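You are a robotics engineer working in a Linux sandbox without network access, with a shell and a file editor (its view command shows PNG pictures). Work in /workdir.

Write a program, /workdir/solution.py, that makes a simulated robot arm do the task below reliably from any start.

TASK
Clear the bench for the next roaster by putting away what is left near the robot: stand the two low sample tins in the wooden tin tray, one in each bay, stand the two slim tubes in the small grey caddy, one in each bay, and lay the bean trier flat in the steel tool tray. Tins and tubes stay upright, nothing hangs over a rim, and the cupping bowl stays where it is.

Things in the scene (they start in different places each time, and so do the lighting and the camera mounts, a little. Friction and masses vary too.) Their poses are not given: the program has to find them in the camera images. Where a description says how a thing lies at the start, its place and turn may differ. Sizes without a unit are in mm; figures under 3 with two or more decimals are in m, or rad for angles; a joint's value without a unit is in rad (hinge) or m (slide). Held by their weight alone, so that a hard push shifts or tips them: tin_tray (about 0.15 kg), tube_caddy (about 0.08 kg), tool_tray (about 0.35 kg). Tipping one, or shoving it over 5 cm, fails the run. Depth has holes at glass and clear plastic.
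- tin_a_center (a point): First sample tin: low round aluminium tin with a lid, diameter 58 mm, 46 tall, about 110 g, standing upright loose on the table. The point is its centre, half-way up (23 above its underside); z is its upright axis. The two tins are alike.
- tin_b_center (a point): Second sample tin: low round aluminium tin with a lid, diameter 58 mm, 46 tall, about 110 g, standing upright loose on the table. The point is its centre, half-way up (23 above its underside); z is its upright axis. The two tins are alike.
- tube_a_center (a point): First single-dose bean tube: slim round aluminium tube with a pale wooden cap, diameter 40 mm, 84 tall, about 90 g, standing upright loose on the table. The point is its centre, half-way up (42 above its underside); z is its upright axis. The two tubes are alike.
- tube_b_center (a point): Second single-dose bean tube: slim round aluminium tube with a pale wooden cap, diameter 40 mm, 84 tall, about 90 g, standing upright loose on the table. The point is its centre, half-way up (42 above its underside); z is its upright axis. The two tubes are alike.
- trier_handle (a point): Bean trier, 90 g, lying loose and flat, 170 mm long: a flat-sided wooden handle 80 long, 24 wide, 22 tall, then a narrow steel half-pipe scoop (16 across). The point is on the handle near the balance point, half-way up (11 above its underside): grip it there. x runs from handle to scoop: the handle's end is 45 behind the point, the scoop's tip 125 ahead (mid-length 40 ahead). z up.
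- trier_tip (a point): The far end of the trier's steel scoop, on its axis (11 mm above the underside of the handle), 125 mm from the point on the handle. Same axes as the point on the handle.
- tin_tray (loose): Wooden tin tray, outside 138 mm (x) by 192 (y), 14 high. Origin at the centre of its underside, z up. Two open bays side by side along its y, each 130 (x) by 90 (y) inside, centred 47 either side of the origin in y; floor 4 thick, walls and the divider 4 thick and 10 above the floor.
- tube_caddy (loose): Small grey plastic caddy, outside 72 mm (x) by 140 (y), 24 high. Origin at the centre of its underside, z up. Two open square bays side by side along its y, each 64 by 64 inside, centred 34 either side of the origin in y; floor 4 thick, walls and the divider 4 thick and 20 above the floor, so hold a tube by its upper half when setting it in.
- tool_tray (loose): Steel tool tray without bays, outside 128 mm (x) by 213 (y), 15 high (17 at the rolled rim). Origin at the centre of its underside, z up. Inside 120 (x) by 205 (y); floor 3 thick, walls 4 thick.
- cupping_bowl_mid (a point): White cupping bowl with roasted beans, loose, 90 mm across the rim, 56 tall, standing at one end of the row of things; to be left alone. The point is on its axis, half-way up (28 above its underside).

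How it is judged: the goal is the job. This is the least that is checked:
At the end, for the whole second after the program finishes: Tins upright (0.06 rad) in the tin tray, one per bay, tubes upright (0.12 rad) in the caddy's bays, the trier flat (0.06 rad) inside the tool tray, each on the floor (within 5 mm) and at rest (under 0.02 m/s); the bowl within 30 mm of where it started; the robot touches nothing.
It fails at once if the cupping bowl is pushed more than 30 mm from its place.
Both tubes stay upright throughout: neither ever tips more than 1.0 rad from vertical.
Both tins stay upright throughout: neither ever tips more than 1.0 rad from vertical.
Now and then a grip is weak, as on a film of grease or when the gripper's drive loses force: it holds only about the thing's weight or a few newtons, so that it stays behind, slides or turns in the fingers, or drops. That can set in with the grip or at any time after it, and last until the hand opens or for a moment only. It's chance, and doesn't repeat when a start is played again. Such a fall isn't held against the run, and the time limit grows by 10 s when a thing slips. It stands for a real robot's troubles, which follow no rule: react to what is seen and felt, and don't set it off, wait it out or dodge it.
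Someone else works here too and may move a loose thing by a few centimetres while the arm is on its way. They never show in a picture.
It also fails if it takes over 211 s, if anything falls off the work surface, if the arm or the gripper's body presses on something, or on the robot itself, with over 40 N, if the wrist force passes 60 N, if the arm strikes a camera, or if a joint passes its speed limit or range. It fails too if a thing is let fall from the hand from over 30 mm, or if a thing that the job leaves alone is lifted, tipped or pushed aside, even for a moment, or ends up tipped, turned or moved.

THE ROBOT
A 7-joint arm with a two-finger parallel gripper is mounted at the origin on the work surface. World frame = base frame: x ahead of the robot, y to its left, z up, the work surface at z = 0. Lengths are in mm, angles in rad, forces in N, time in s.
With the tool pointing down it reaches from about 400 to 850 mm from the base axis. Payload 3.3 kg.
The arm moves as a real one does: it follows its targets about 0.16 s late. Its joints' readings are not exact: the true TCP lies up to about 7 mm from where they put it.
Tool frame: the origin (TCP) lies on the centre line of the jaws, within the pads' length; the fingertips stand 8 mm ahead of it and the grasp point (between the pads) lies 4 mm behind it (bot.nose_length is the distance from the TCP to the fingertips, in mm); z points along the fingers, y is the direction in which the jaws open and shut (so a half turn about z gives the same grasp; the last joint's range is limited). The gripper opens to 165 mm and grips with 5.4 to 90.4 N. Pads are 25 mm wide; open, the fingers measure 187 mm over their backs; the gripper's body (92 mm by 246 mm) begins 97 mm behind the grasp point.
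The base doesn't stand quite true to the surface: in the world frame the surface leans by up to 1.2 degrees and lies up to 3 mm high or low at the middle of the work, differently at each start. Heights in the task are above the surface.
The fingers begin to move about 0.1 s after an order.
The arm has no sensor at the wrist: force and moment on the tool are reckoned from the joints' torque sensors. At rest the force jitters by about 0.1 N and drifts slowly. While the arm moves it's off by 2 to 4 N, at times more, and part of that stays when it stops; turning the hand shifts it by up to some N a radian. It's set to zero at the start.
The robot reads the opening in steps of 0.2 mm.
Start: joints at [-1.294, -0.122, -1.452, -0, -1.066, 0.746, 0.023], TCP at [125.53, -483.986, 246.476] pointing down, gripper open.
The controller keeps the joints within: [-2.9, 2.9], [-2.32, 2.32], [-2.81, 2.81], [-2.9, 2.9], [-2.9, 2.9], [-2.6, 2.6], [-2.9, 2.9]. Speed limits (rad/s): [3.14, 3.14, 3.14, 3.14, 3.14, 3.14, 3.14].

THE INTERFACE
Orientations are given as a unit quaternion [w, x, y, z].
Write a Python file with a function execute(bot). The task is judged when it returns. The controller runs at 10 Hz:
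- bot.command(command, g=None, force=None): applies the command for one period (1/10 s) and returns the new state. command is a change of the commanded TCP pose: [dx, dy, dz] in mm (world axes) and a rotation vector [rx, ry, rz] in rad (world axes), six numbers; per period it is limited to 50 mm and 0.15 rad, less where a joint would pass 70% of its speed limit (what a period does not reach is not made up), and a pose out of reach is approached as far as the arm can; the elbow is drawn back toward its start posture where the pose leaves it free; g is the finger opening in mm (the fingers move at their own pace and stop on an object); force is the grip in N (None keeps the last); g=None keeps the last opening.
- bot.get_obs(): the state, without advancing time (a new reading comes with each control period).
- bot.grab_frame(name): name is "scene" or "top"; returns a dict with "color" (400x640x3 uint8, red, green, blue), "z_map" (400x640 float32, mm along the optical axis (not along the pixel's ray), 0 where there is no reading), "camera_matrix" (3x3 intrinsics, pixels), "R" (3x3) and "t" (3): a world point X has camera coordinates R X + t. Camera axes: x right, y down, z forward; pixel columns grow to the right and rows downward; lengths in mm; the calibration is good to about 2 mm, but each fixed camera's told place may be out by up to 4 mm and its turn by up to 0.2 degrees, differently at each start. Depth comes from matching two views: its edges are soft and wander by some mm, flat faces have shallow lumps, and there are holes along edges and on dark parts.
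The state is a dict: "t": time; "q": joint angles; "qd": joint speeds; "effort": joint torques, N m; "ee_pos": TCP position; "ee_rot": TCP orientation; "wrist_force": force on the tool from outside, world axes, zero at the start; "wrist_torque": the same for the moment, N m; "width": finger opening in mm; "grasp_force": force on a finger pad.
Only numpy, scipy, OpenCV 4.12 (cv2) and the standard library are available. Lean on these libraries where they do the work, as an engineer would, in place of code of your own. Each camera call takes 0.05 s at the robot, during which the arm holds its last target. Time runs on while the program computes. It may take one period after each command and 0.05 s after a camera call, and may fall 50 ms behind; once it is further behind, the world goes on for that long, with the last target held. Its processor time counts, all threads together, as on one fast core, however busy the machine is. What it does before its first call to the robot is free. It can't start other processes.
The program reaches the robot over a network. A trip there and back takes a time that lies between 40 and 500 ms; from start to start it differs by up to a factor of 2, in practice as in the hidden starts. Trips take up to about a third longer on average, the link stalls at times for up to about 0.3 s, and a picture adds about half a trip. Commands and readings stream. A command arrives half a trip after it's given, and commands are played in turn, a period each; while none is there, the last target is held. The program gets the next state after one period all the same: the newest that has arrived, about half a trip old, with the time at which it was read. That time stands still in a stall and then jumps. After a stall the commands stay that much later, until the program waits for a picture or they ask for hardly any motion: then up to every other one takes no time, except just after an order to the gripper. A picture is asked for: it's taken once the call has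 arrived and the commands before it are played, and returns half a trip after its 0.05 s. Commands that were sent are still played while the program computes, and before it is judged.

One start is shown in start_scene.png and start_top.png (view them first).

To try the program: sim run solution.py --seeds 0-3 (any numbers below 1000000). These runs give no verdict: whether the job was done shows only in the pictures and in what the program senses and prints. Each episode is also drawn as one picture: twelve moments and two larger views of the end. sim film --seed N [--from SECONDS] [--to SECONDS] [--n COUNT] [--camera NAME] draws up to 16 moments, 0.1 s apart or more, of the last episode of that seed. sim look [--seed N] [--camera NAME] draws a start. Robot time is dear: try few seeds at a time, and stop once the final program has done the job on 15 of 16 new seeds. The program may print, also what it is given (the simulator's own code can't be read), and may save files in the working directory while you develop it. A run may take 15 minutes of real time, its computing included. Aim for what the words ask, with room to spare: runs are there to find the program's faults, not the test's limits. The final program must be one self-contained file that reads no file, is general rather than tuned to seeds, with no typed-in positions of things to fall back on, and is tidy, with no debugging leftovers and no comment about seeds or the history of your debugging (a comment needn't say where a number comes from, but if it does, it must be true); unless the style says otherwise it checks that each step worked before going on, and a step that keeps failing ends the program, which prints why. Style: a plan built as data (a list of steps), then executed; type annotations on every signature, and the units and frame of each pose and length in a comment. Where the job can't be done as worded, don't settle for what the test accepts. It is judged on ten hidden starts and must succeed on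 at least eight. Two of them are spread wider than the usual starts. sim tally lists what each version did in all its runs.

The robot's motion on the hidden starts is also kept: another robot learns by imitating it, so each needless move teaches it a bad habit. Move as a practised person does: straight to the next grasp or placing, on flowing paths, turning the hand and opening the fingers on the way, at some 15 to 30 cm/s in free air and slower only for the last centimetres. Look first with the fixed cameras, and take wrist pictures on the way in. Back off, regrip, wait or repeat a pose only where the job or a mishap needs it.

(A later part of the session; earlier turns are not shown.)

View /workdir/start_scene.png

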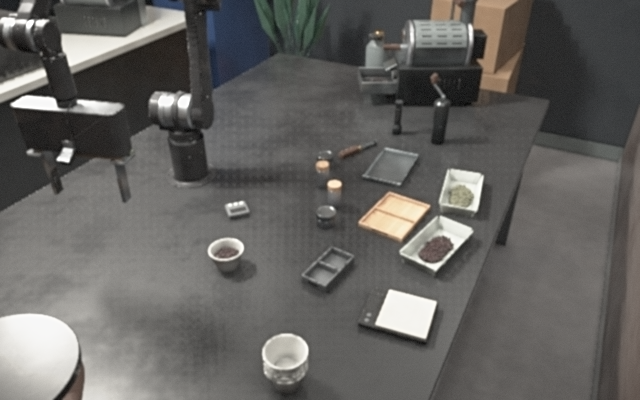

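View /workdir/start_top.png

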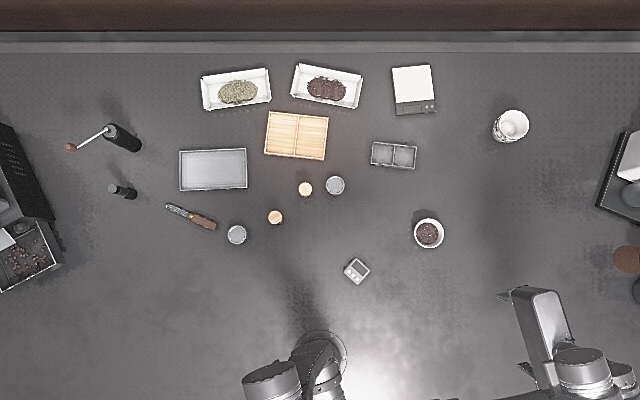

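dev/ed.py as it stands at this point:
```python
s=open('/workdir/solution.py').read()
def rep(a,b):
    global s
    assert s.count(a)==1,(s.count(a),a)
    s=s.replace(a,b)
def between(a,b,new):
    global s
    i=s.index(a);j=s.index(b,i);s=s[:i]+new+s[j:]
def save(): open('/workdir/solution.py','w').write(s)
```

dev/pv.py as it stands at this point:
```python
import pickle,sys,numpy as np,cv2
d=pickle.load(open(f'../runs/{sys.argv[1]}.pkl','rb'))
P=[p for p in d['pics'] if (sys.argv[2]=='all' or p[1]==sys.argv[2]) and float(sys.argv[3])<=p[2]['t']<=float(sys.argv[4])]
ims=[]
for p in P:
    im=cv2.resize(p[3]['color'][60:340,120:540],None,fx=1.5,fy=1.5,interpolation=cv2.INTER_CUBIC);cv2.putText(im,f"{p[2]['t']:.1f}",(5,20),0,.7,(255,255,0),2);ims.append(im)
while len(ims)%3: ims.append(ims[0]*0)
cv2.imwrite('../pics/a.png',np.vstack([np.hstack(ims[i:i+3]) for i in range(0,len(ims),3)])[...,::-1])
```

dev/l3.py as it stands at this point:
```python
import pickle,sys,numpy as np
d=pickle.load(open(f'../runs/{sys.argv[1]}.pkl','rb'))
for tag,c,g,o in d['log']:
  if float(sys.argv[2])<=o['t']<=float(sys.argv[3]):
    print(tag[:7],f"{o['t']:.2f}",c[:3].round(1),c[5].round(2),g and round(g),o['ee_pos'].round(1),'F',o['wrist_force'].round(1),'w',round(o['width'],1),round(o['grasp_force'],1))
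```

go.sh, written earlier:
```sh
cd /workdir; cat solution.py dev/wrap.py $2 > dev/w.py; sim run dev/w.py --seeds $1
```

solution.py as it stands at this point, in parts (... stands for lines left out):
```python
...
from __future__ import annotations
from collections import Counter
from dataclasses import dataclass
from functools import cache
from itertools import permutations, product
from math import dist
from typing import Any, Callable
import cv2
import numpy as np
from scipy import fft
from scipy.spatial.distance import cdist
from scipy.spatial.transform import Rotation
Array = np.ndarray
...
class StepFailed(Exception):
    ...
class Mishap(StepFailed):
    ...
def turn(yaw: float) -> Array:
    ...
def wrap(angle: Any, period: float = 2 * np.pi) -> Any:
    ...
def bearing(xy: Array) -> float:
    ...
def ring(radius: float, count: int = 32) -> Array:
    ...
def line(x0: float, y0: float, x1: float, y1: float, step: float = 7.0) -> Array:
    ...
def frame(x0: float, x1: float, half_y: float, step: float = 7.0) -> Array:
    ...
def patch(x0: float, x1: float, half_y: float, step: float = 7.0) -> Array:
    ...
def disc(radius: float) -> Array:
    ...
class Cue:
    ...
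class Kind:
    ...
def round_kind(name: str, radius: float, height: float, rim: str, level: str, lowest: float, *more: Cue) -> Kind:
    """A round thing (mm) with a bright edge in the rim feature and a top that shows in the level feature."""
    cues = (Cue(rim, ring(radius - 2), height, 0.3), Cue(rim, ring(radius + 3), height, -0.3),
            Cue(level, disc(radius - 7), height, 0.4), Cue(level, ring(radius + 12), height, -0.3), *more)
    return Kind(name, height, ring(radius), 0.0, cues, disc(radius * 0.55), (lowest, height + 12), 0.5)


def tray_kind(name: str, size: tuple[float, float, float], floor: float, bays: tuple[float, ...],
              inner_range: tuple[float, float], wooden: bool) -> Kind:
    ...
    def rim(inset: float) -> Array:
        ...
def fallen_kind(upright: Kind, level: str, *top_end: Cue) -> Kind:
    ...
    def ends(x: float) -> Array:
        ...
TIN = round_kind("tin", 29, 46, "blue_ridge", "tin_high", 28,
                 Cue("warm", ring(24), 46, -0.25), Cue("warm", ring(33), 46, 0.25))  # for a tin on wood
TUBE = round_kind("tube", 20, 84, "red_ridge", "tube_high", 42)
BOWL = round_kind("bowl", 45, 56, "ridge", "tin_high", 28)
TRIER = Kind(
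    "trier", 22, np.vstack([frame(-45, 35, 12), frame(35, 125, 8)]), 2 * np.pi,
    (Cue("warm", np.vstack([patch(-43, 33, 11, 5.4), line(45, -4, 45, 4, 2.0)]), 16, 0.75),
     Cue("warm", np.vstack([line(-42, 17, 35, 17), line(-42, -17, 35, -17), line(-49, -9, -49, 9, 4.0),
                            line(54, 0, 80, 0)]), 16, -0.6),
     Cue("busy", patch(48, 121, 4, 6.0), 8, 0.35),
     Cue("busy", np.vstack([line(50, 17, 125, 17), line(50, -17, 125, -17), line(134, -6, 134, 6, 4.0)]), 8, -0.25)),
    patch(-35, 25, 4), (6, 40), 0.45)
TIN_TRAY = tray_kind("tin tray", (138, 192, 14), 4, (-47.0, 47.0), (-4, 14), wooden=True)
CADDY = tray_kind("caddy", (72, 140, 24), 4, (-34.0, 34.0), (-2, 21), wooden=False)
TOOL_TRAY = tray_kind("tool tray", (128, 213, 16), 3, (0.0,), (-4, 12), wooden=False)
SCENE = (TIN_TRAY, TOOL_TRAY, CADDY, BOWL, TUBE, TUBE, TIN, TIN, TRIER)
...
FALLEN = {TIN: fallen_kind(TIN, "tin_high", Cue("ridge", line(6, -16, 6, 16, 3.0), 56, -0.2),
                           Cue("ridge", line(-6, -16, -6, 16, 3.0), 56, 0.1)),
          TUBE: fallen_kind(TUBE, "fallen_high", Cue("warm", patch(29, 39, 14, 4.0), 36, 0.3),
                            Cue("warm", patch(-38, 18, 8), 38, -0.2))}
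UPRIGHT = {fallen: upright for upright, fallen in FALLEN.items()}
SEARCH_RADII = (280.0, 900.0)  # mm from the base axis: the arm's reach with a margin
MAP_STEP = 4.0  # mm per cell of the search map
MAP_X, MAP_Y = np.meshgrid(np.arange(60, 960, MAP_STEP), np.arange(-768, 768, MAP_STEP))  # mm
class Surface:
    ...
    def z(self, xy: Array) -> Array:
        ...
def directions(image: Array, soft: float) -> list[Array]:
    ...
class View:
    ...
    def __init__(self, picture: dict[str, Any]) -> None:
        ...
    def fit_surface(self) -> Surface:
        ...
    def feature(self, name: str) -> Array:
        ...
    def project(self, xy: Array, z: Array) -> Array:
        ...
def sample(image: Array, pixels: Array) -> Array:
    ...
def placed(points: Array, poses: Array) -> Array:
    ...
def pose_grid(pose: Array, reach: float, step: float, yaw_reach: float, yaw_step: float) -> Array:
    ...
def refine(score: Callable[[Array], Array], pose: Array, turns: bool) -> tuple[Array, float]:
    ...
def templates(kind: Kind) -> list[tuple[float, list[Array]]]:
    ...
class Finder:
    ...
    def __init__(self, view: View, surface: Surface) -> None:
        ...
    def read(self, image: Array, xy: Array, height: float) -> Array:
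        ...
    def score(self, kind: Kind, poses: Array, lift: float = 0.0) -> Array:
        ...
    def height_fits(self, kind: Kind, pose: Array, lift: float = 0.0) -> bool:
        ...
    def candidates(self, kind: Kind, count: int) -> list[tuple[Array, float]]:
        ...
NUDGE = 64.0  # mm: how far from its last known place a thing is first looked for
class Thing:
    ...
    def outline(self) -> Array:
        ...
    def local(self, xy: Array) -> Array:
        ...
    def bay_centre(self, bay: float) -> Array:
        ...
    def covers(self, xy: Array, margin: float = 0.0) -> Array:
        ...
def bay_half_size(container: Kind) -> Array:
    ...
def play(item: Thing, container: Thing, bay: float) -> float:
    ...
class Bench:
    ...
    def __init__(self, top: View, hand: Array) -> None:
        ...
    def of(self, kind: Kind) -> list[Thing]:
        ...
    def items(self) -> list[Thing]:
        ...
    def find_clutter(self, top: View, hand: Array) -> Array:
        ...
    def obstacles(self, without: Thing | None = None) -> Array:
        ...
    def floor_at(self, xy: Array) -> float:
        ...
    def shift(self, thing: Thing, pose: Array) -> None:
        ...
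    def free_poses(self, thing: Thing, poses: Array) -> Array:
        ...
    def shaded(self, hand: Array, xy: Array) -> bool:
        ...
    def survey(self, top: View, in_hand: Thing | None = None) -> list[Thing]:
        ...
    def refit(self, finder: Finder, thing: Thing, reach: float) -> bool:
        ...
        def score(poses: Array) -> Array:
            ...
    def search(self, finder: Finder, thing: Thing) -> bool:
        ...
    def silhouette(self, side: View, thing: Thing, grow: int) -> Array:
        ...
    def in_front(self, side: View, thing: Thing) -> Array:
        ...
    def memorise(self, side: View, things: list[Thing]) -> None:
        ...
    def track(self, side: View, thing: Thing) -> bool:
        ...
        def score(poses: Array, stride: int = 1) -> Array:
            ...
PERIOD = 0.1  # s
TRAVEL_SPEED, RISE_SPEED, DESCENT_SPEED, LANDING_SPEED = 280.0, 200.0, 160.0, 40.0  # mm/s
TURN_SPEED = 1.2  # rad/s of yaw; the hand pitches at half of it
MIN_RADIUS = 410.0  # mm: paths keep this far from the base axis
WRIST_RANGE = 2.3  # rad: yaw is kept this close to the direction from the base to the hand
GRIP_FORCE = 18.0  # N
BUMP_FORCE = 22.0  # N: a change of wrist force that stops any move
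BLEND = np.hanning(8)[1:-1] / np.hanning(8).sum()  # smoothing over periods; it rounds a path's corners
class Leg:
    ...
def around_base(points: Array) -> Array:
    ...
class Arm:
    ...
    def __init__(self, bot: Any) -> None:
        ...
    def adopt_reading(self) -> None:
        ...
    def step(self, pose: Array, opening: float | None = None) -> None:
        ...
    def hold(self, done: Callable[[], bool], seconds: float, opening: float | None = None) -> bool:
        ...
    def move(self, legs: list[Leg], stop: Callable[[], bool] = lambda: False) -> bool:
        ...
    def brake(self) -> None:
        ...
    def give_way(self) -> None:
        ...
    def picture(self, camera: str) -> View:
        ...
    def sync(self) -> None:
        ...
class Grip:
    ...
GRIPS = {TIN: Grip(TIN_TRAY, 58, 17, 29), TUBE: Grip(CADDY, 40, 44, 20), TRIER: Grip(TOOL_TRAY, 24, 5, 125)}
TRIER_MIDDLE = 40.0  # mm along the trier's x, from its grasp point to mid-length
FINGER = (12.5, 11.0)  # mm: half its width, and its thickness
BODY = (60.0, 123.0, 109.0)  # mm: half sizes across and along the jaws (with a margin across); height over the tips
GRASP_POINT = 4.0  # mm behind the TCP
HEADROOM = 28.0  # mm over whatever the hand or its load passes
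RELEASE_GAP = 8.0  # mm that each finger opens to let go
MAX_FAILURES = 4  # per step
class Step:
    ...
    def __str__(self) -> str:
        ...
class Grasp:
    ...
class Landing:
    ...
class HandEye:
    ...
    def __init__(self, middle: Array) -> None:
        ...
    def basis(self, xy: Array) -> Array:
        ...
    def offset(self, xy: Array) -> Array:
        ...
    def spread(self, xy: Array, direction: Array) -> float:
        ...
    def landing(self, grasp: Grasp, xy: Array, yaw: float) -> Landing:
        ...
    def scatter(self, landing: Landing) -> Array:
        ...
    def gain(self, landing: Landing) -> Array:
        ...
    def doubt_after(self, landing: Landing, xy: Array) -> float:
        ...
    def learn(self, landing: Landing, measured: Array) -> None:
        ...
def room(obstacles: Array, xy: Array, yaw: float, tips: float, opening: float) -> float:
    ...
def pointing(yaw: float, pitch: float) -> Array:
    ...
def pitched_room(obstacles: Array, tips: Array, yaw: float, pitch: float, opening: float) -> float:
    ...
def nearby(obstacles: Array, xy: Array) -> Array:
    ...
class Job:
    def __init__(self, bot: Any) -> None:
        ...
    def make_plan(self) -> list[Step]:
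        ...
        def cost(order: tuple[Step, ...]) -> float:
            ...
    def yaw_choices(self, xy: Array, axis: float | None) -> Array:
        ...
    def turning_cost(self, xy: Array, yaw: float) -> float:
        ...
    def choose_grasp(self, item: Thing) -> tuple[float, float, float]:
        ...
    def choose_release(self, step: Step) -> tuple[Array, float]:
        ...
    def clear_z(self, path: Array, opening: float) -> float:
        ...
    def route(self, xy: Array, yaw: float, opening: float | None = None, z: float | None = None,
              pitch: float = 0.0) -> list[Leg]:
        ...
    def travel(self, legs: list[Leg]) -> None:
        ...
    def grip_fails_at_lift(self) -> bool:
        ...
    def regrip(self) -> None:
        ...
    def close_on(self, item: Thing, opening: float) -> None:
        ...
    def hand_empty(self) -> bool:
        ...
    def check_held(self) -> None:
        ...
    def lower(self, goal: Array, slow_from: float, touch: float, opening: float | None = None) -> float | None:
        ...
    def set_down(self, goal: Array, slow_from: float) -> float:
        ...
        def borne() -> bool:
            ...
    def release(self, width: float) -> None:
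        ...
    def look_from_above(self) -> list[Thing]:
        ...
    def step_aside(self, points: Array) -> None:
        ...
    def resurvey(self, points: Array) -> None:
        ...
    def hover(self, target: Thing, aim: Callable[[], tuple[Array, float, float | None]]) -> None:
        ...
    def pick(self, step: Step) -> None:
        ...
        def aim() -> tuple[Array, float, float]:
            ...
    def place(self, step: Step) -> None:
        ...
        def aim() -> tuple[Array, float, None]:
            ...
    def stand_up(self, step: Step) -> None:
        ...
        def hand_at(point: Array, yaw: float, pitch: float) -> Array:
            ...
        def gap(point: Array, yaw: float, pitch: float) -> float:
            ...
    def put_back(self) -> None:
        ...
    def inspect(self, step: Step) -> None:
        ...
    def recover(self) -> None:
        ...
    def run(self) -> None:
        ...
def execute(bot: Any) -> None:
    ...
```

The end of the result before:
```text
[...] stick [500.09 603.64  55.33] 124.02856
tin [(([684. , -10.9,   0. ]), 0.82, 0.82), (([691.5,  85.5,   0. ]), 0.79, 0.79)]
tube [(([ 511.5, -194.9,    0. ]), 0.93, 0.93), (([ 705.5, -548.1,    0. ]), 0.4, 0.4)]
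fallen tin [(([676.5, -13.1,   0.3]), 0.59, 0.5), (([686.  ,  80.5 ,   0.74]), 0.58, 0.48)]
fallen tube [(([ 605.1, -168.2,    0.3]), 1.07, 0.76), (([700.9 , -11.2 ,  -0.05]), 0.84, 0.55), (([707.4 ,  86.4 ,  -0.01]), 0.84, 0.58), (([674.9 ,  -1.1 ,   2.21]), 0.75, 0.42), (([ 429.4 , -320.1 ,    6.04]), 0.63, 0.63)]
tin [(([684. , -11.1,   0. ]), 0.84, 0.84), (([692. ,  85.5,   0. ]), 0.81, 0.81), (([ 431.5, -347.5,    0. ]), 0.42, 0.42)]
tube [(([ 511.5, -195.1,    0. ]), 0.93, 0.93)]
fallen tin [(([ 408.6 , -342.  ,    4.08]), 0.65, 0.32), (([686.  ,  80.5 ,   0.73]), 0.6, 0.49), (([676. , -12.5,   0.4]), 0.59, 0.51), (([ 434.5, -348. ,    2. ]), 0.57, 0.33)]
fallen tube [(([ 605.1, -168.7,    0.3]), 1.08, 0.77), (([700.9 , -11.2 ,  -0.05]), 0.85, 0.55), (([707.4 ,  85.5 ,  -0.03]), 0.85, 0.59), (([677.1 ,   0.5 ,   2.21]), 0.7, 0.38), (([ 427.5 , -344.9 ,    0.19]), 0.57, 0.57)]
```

```bash
cd /workdir/dev; python3 - <<'E'
from ed import *
rep("(lowest, height + 12), 0.5)","(lowest, height + 12), 0.55)")
save()
w=open('wrap.py').read()
w=w.replace("    if 'HOOK'","    spy(Job,'stand_up',lambda s,a,o:f'{a[0].item.kind.name} {a[0].item.pose.round(0)}');spy(Job,'close_on',lambda s,a,o:s.arm.pose[4]**2>.01 and f'{s.arm.pose.round(2)} w={s.arm.state[\"width\"]:.1f}')\n    if 'HOOK'")
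open('wrap.py','w').write(w)
E
sed -i "s/done=set()/done={TRIER}/" drop.py; sh go.sh 4-5 dev/drop.py
```

```text
seed 4: ran (85.28 s, 0.99 s of it while the program computed)
  peaks (forces smoothed over 0.04 s; joint_speed as a share of its limit): {'wrist_N': 29.21, 'joint_speed': 0.41}
  printed:
      [6.3] pick tin [ 501.4  -214.9    25.97   -0.01    0.  ] h=25.0 w=57.6
      HOOK drop tin [ 513. -137.  100.    0.    0.]
    Could not place the tin: the tin slipped out of the fingers.
      [9.0] step_aside [597. 127. 170.   0.   0.]
      [14.7] close_on [498.33 -60.86  29.3   -0.6    0.7 ] w=57.9
      [20.3] lower touch 12.4
      [20.3] set_down early=9.9 yaw=-1.70
      [23.2] step_aside [ 364. -228.  170.   -2.    0.]
      [24.1] stand_up tin [421. -79.   0.]
      [27.9] pick tin [420.9 -79.1  26.4  -1.7   0. ] h=25.0 w=57.8
      [32.5] set_down early=-0.4 yaw=-0.71
      [35.8] learn e=[-0.3  2.7  1.1  0.4  0.3  0.4] res=[0.  0.6]
      [38.1] pick tin [ 566.03 -129.39   24.79   -1.34    0.  ] h=25.0 w=57.8
      [42.8] set_down early=0.0 yaw=-0.58
      [45.6] learn e=[-0.2  2.2  1.4  0.5  0.3  0.5] res=[-0.2  0. ]
      [48.0] pick tube [386.27 230.67  52.49  -0.55   0.  ] h=52.0 w=39.6
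      HOOK drop tube [457. 191. 164.  -1.   0.]
    Could not place the tube: the tube slipped out of the fingers.
      [51.3] step_aside [604. -85. 170.  -1.   0.]
      [56.5] pick tube [423.34 156.87  52.34   0.06   0.  ] h=52.0 w=39.6
      [61.0] set_down early=-0.8 yaw=-0.17
      [63.6] learn e=[-0.5  2.4  1.5  0.3  0.2  0.4] res=[-0.5 -0. ]
      [66.0] pick tube [474.87 188.06  51.56   0.1    0.  ] h=52.0 w=39.6
      [70.4] set_down early=-0.6 yaw=-0.77
      [74.8] learn e=[-1.   2.6  1.4  0.2  0.2  0. ] res=[-0.2 -0.2]
      [77.6] pick trier [ 460.7  -464.34   15.57   -1.68    0.  ] h=13.0 w=23.9
      [81.4] set_down early=1.9 yaw=-1.65
      [83.3] step_aside [ 438. -425.  170.   -2.    0.]
      [83.8] learn e=[-0.4  2.2  1.5  0.3  0.2  0.5] res=[0.3 0.5]
      [83.8] inspect [('tube', 11.0), ('tube', 11.1), ('tin', 13.4), ('tin', 15.7), ('trier', 16.8)]
    Done: every item was seen in its place.
    run 189812
seed 5: ran (61.47 s, 0.76 s of it while the program computed)
  peaks (forces smoothed over 0.04 s; joint_speed as a share of its limit): {'wrist_N': 6.75, 'joint_speed': 0.52}
  printed:
      [7.8] pick tin [406.6  140.5   27.36   0.34   0.  ] h=25.0 w=57.6
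      HOOK drop tin [483. 125. 101.   0.   0.]
    Could not place the tin: the tin slipped out of the fingers.
      [11.1] step_aside [604. -85. 170.  -0.   0.]
      [16.8] pick tin [546.1   71.1   26.45  -0.91   0.  ] h=25.0 w=57.8
      [20.6] set_down early=-1.2 yaw=-0.92
      [24.7] learn e=[1.8 1.4 0.7 0.3 0.1 0.1] res=[0.1 0.1]
    The trier can't be made out from the side; looking from above.
      [26.4] step_aside [259. 451. 170.   0.   0.]
      [32.2] pick trier [327.11 353.93  18.92   0.2    0.  ] h=13.0 w=23.9
    The grip on the trier is weak; gripping again.
      [38.8] set_down early=-1.0 yaw=1.46
      [43.6] pick tin [507.02 116.7   27.16   1.44   0.  ] h=25.0 w=57.8
      [46.1] learn e=[0.9 2.3 0.6 0.6 0.1 0.3] res=[0.2 0.7]
      [48.4] set_down early=-1.2 yaw=1.20
      [51.8] learn e=[0.9 2.3 0.6 0.6 0.1 0.3] res=[-0.  0.]
      [54.7] pick tube [ 440.81 -150.2    49.34    0.25    0.  ] h=52.0 w=39.6
      HOOK drop tube [ 518. -175.  161.    0.    0.]
    Could not place the tube: the tube slipped out of the fingers.
      [58.3] step_aside [ 517. -324.  170.    0.    0.]
    Stopped: there is no room for the hand at the fallen tube.
    run 189232
seed 4 drawn, picture: /workdir/pics/film_33_4.png
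seed 5 drawn, picture: /workdir/pics/film_33_5.png
2 run
```

```bash
cd /workdir; sim film --seed 4 --from 12.5 --to 22 --n 12; cd dev; python3 pv.py 189232 all 22 60; python3 l3.py 189812 18.5 21 | cut -c1-110; python3 l3.py 189232 31.8 35.5 | cut -c1-110; cp ../pics/part_*4.png ../pics/b.png 2>/dev/null; ls -t ../pics | head -4
```

View /workdir/pics/a.png

```text
picture: /workdir/pics/part_1_4.png
travel 18.54 [-0.1 -0.   0. ] -0.0 None [431.3 -84.5 151.1] F [ 2.4  0.6 -1.7] w 57.9 17.8
lower 18.66 [ 0.   0.  -0.9] 0.0 None [428.3 -85.5 150.7] F [ 0.7  0.8 -1.8] w 57.9 17.8
lower 18.77 [ 0.   0.  -3.7] 0.0 None [426.  -85.6 150.7] F [ 1.8  1.1 -1.5] w 57.8 11.4
lower 18.87 [ 0.  0. -8.] 0.0 None [424.4 -84.4 151. ] F [ 1.7  0.5 -1.7] w 57.8 18.0
lower 18.98 [  0.    0.  -12.3] 0.0 None [423.5 -83.2 151.2] F [ 1.9 -0.2 -1.6] w 57.8 18.0
lower 19.07 [  0.    0.  -15.1] 0.0 None [423.1 -82.5 150.7] F [ 2.  -0.5 -1.3] w 57.8 18.0
lower 19.16 [  0.   0. -16.] 0.0 None [422.2 -81.5 149.1] F [ 2.2  0.1 -0.7] w 57.8 18.0
lower 19.27 [  0.    0.  -15.8] 0.0 None [422.4 -80.8 143.5] F [ 1.2  0.8 -0.3] w 57.8 18.0
lower 19.37 [  0.    0.  -14.8] 0.0 None [422.7 -81.6 133.2] F [ 0.4 -0.1  1.3] w 57.8 18.0
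lower 19.47 [  0.    0.  -12.3] 0.0 None [422.6 -81.9 119.4] F [1.4 1.1 0.7] w 57.8 18.0
lower 19.57 [ 0.   0.  -9.1] 0.0 None [422.5 -81.9 104. ] F [ 0.5  2.  -0.8] w 57.8 18.0
lower 19.68 [ 0.   0.  -6.1] 0.0 None [422.5 -81.8  87. ] F [1.3 0.7 0.3] w 57.8 18.0
lower 19.77 [ 0.   0.  -4.4] 0.0 None [422.4 -81.7  71.9] F [-0.1  1.5 -0.6] w 57.8 18.0
lower 19.87 [ 0.   0.  -3.6] 0.0 None [422.4 -81.6  59.7] F [ 0.4  0.9 -0.6] w 57.8 18.0
lower 19.96 [ 0.   0.  -2.8] 0.0 None [422.4 -81.6  49.9] F [ 0.4  2.2 -1.5] w 57.8 18.0
lower 20.05 [ 0.   0.  -1.7] 0.0 None [422.4 -81.6  42.4] F [ 1.1 -0.1 -2.1] w 57.8 18.0
lower 20.17 [ 0.   0.  -0.7] 0.0 None [422.4 -81.3  36.3] F [ 2.3 -0.1  9.9] w 57.8 18.0
lower 20.27 [ 0.6  1.1 12.2] 0.0 None [422.  -79.3  36.2] F [ 1.7 -2.9 16.3] w 57.8 18.0
release 20.38 [0. 0. 0.] 0.0 74 [422.  -77.2  36. ] F [ 2.1 -5.2 21.3] w 57.8 18.1
release 20.47 [0. 0. 0.] 0.0 74 [422.1 -76.5  35.8] F [ 1.4 -4.3 27.9] w 57.8 18.1
release 20.57 [0. 0. 0.] 0.0 74 [422.2 -76.2  35.8] F [ 1.  -4.5 26.5] w 57.8 18.1
release 20.64 [0. 0. 0.] 0.0 74 [422.1 -76.5  35.9] F [2.8 2.4 9.7] w 57.8 18.0
release 20.77 [0. 0. 0.] 0.0 74 [423.4 -79.3  34.1] F [-0.7  2.  -0.7] w 70.2 0.0
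travel 20.88 [0.  0.  1.1] 0.0 None [423.  -81.   34.3] F [-0.3 -0.7 -0.8] w 73.6 0.0
travel 20.94 [0.  0.  4.6] 0.0 None [422.9 -80.5  34.7] F [ 0.2  1.7 -0.5] w 73.9 0.0
close_o 31.82 [0. 0. 0.] 0.0 None [327.3 354.3  18.6] F [-0.6 -3.   1.3] w 49.9 0.0
close_o 31.94 [0. 0. 0.] 0.0 None [327.2 354.2  18.6] F [-0.6 -2.9  1.1] w 38.8 0.0
close_o 32.02 [0. 0. 0.] 0.0 None [327.2 354.1  18.5] F [-0.5 -3.   1.3] w 30.6 0.2
close_o 32.08 [0. 0. 0.] 0.0 None [327.1 354.   18.5] F [-0.5 -3.1  1.3] w 26.3 0.2
close_o 32.17 [0. 0. 0.] 0.0 None [327.2 354.   18.5] F [-0.5 -3.2  1.1] w 23.9 18.0
travel 32.34 [0.  0.  1.1] 0.0 None [327.2 354.   18.5] F [-0.4 -3.4  1.2] w 24.0 1.8
travel 32.44 [ 0.   0.  -0.1] 0.0 None [327.1 354.   18.5] F [-0.5 -3.3  1.3] w 24.0 1.5
travel 32.54 [ 0.   0.  -0.2] 0.0 None [327.1 354.   18.4] F [-0.6 -3.3  1.4] w 24.0 1.5
travel 32.64 [ 0.   0.  -0.3] 0.0 None [327.1 354.   18.4] F [-0.6 -3.2  1.3] w 24.0 1.5
travel 32.73 [ 0.   0.  -0.3] 0.0 None [327.1 354.   18.4] F [-0.6 -3.2  1.3] w 24.0 1.5
travel 32.83 [ 0.   0.  -0.2] 0.0 None [327.1 353.9  18.4] F [-0.2 -3.2  1.2] w 24.0 1.5
travel 32.91 [ 0.   0.  -0.1] 0.0 None [326.9 353.7  18.4] F [ 0.2 -3.3  0.7] w 24.0 1.5
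release 33.01 [0. 0. 0.] 0.0 40 [326.8 353.6  18.5] F [-0.2 -2.9  0.5] w 24.0 1.5
release 33.09 [0. 0. 0.] 0.0 40 [326.8 353.7  18.6] F [-0.1 -3.1  0.4] w 24.0 1.5
release 33.19 [0. 0. 0.] 0.0 40 [326.9 353.7  18.7] F [ 0.4 -3.4  0.3] w 24.0 1.5
release 33.24 [0. 0. 0.] 0.0 40 [326.9 353.7  18.7] F [ 0.4 -3.4  0.3] w 24.0 1.5
release 33.30 [0. 0. 0.] 0.0 40 [326.9 353.7  18.8] F [ 0.7 -3.3  0.3] w 24.0 1.5
release 33.40 [0. 0. 0.] 0.0 40 [326.9 353.8  18.8] F [ 0.2 -3.3  0.2] w 24.0 1.5
release 33.64 [0. 0. 0.] 0.0 40 [327.2 354.1  18.9] F [ 0.  -3.6 -0.1] w 39.7 0.0
close_o 33.74 [0. 0. 0.] 0.0 30 [327.2 354.1  18.9] F [ 0.2 -3.8 -0.2] w 40.0 0.0
close_o 33.81 [0. 0. 0.] 0.0 20 [327.2 354.1  18.9] F [ 0.2 -3.9 -0.2] w 40.0 0.0
close_o 33.91 [0. 0. 0.] 0.0 0.0 [327.3 354.1  18.9] F [ 0.4 -3.7 -0. ] w 40.0 0.0
close_o 33.94 [0. 0. 0.] 0.0 None [327.2 354.1  18.8] F [ 0.4 -3.7  0.1] w 40.0 0.0
close_o 34.11 [0. 0. 0.] 0.0 None [327.2 354.   18.7] F [ 0.5 -3.4  0.4] w 40.0 0.0
close_o 34.23 [0. 0. 0.] 0.0 None [327.2 354.   18.7] F [ 0.6 -3.3  0.5] w 31.1 0.0
close_o 34.32 [0. 0. 0.] 0.0 None [327.2 354.1  18.7] F [ 0.5 -3.3  0.7] w 23.9 18.0
travel 34.42 [0.  0.  1.1] 0.0 None [327.2 354.1  18.7] F [ 0.5 -3.3  0.6] w 23.9 18.0
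travel 34.52 [0.  0.  4.6] 0.0 None [327.2 354.1  18.7] F [ 0.5 -3.3  0.5] w 23.9 18.0
travel 34.62 [ 0.  0. 10.] 0.0 None [327.2 354.1  18.7] F [ 0.4 -3.3  0.6] w 23.9 18.0
travel 34.73 [ 0.3 -0.2 15.1] 0.0 None [327.2 354.1  18.7] F [ 0.5 -3.4  0.5] w 23.9 18.0
travel 34.82 [ 2.1 -1.4 16.8] 0.01 None [327.2 354.1  18.7] F [ 0.4 -3.3  0.3] w 23.9 18.0
travel 34.89 [ 6.1 -4.1 13.8] 0.04 None [327.1 354.1  18.7] F [ 0.5 -3.2 -0.3] w 23.9 18.0
travel 35.02 [11.5 -7.7  8.4] 0.07 None [326.5 353.5  19.9] F [ 0.5 -2.  -2.6] w 23.9 18.0
travel 35.12 [ 16.3 -10.9   3.5] 0.1 None [325.7 352.6  25.6] F [-0.3 -2.6 -3.5] w 23.9 18.0
travel 35.23 [ 19.1 -12.7   0.8] 0.12 None [326.5 353.5  39.4] F [-0.5 -3.5 -3.9] w 23.9 18.0
travel 35.33 [ 19.8 -13.2   0. ] 0.12 None [327.6 353.8  53.5] F [-1.  -3.7 -2. ] w 23.9 18.0
travel 35.43 [ 19.8 -13.2   0. ] 0.12 None [330.1 352.8  66. ] F [-0.9 -1.7 -2.6] w 23.9 18.0
a.png
part_1_4.png
film_33_5.png
film_33_4.png
```

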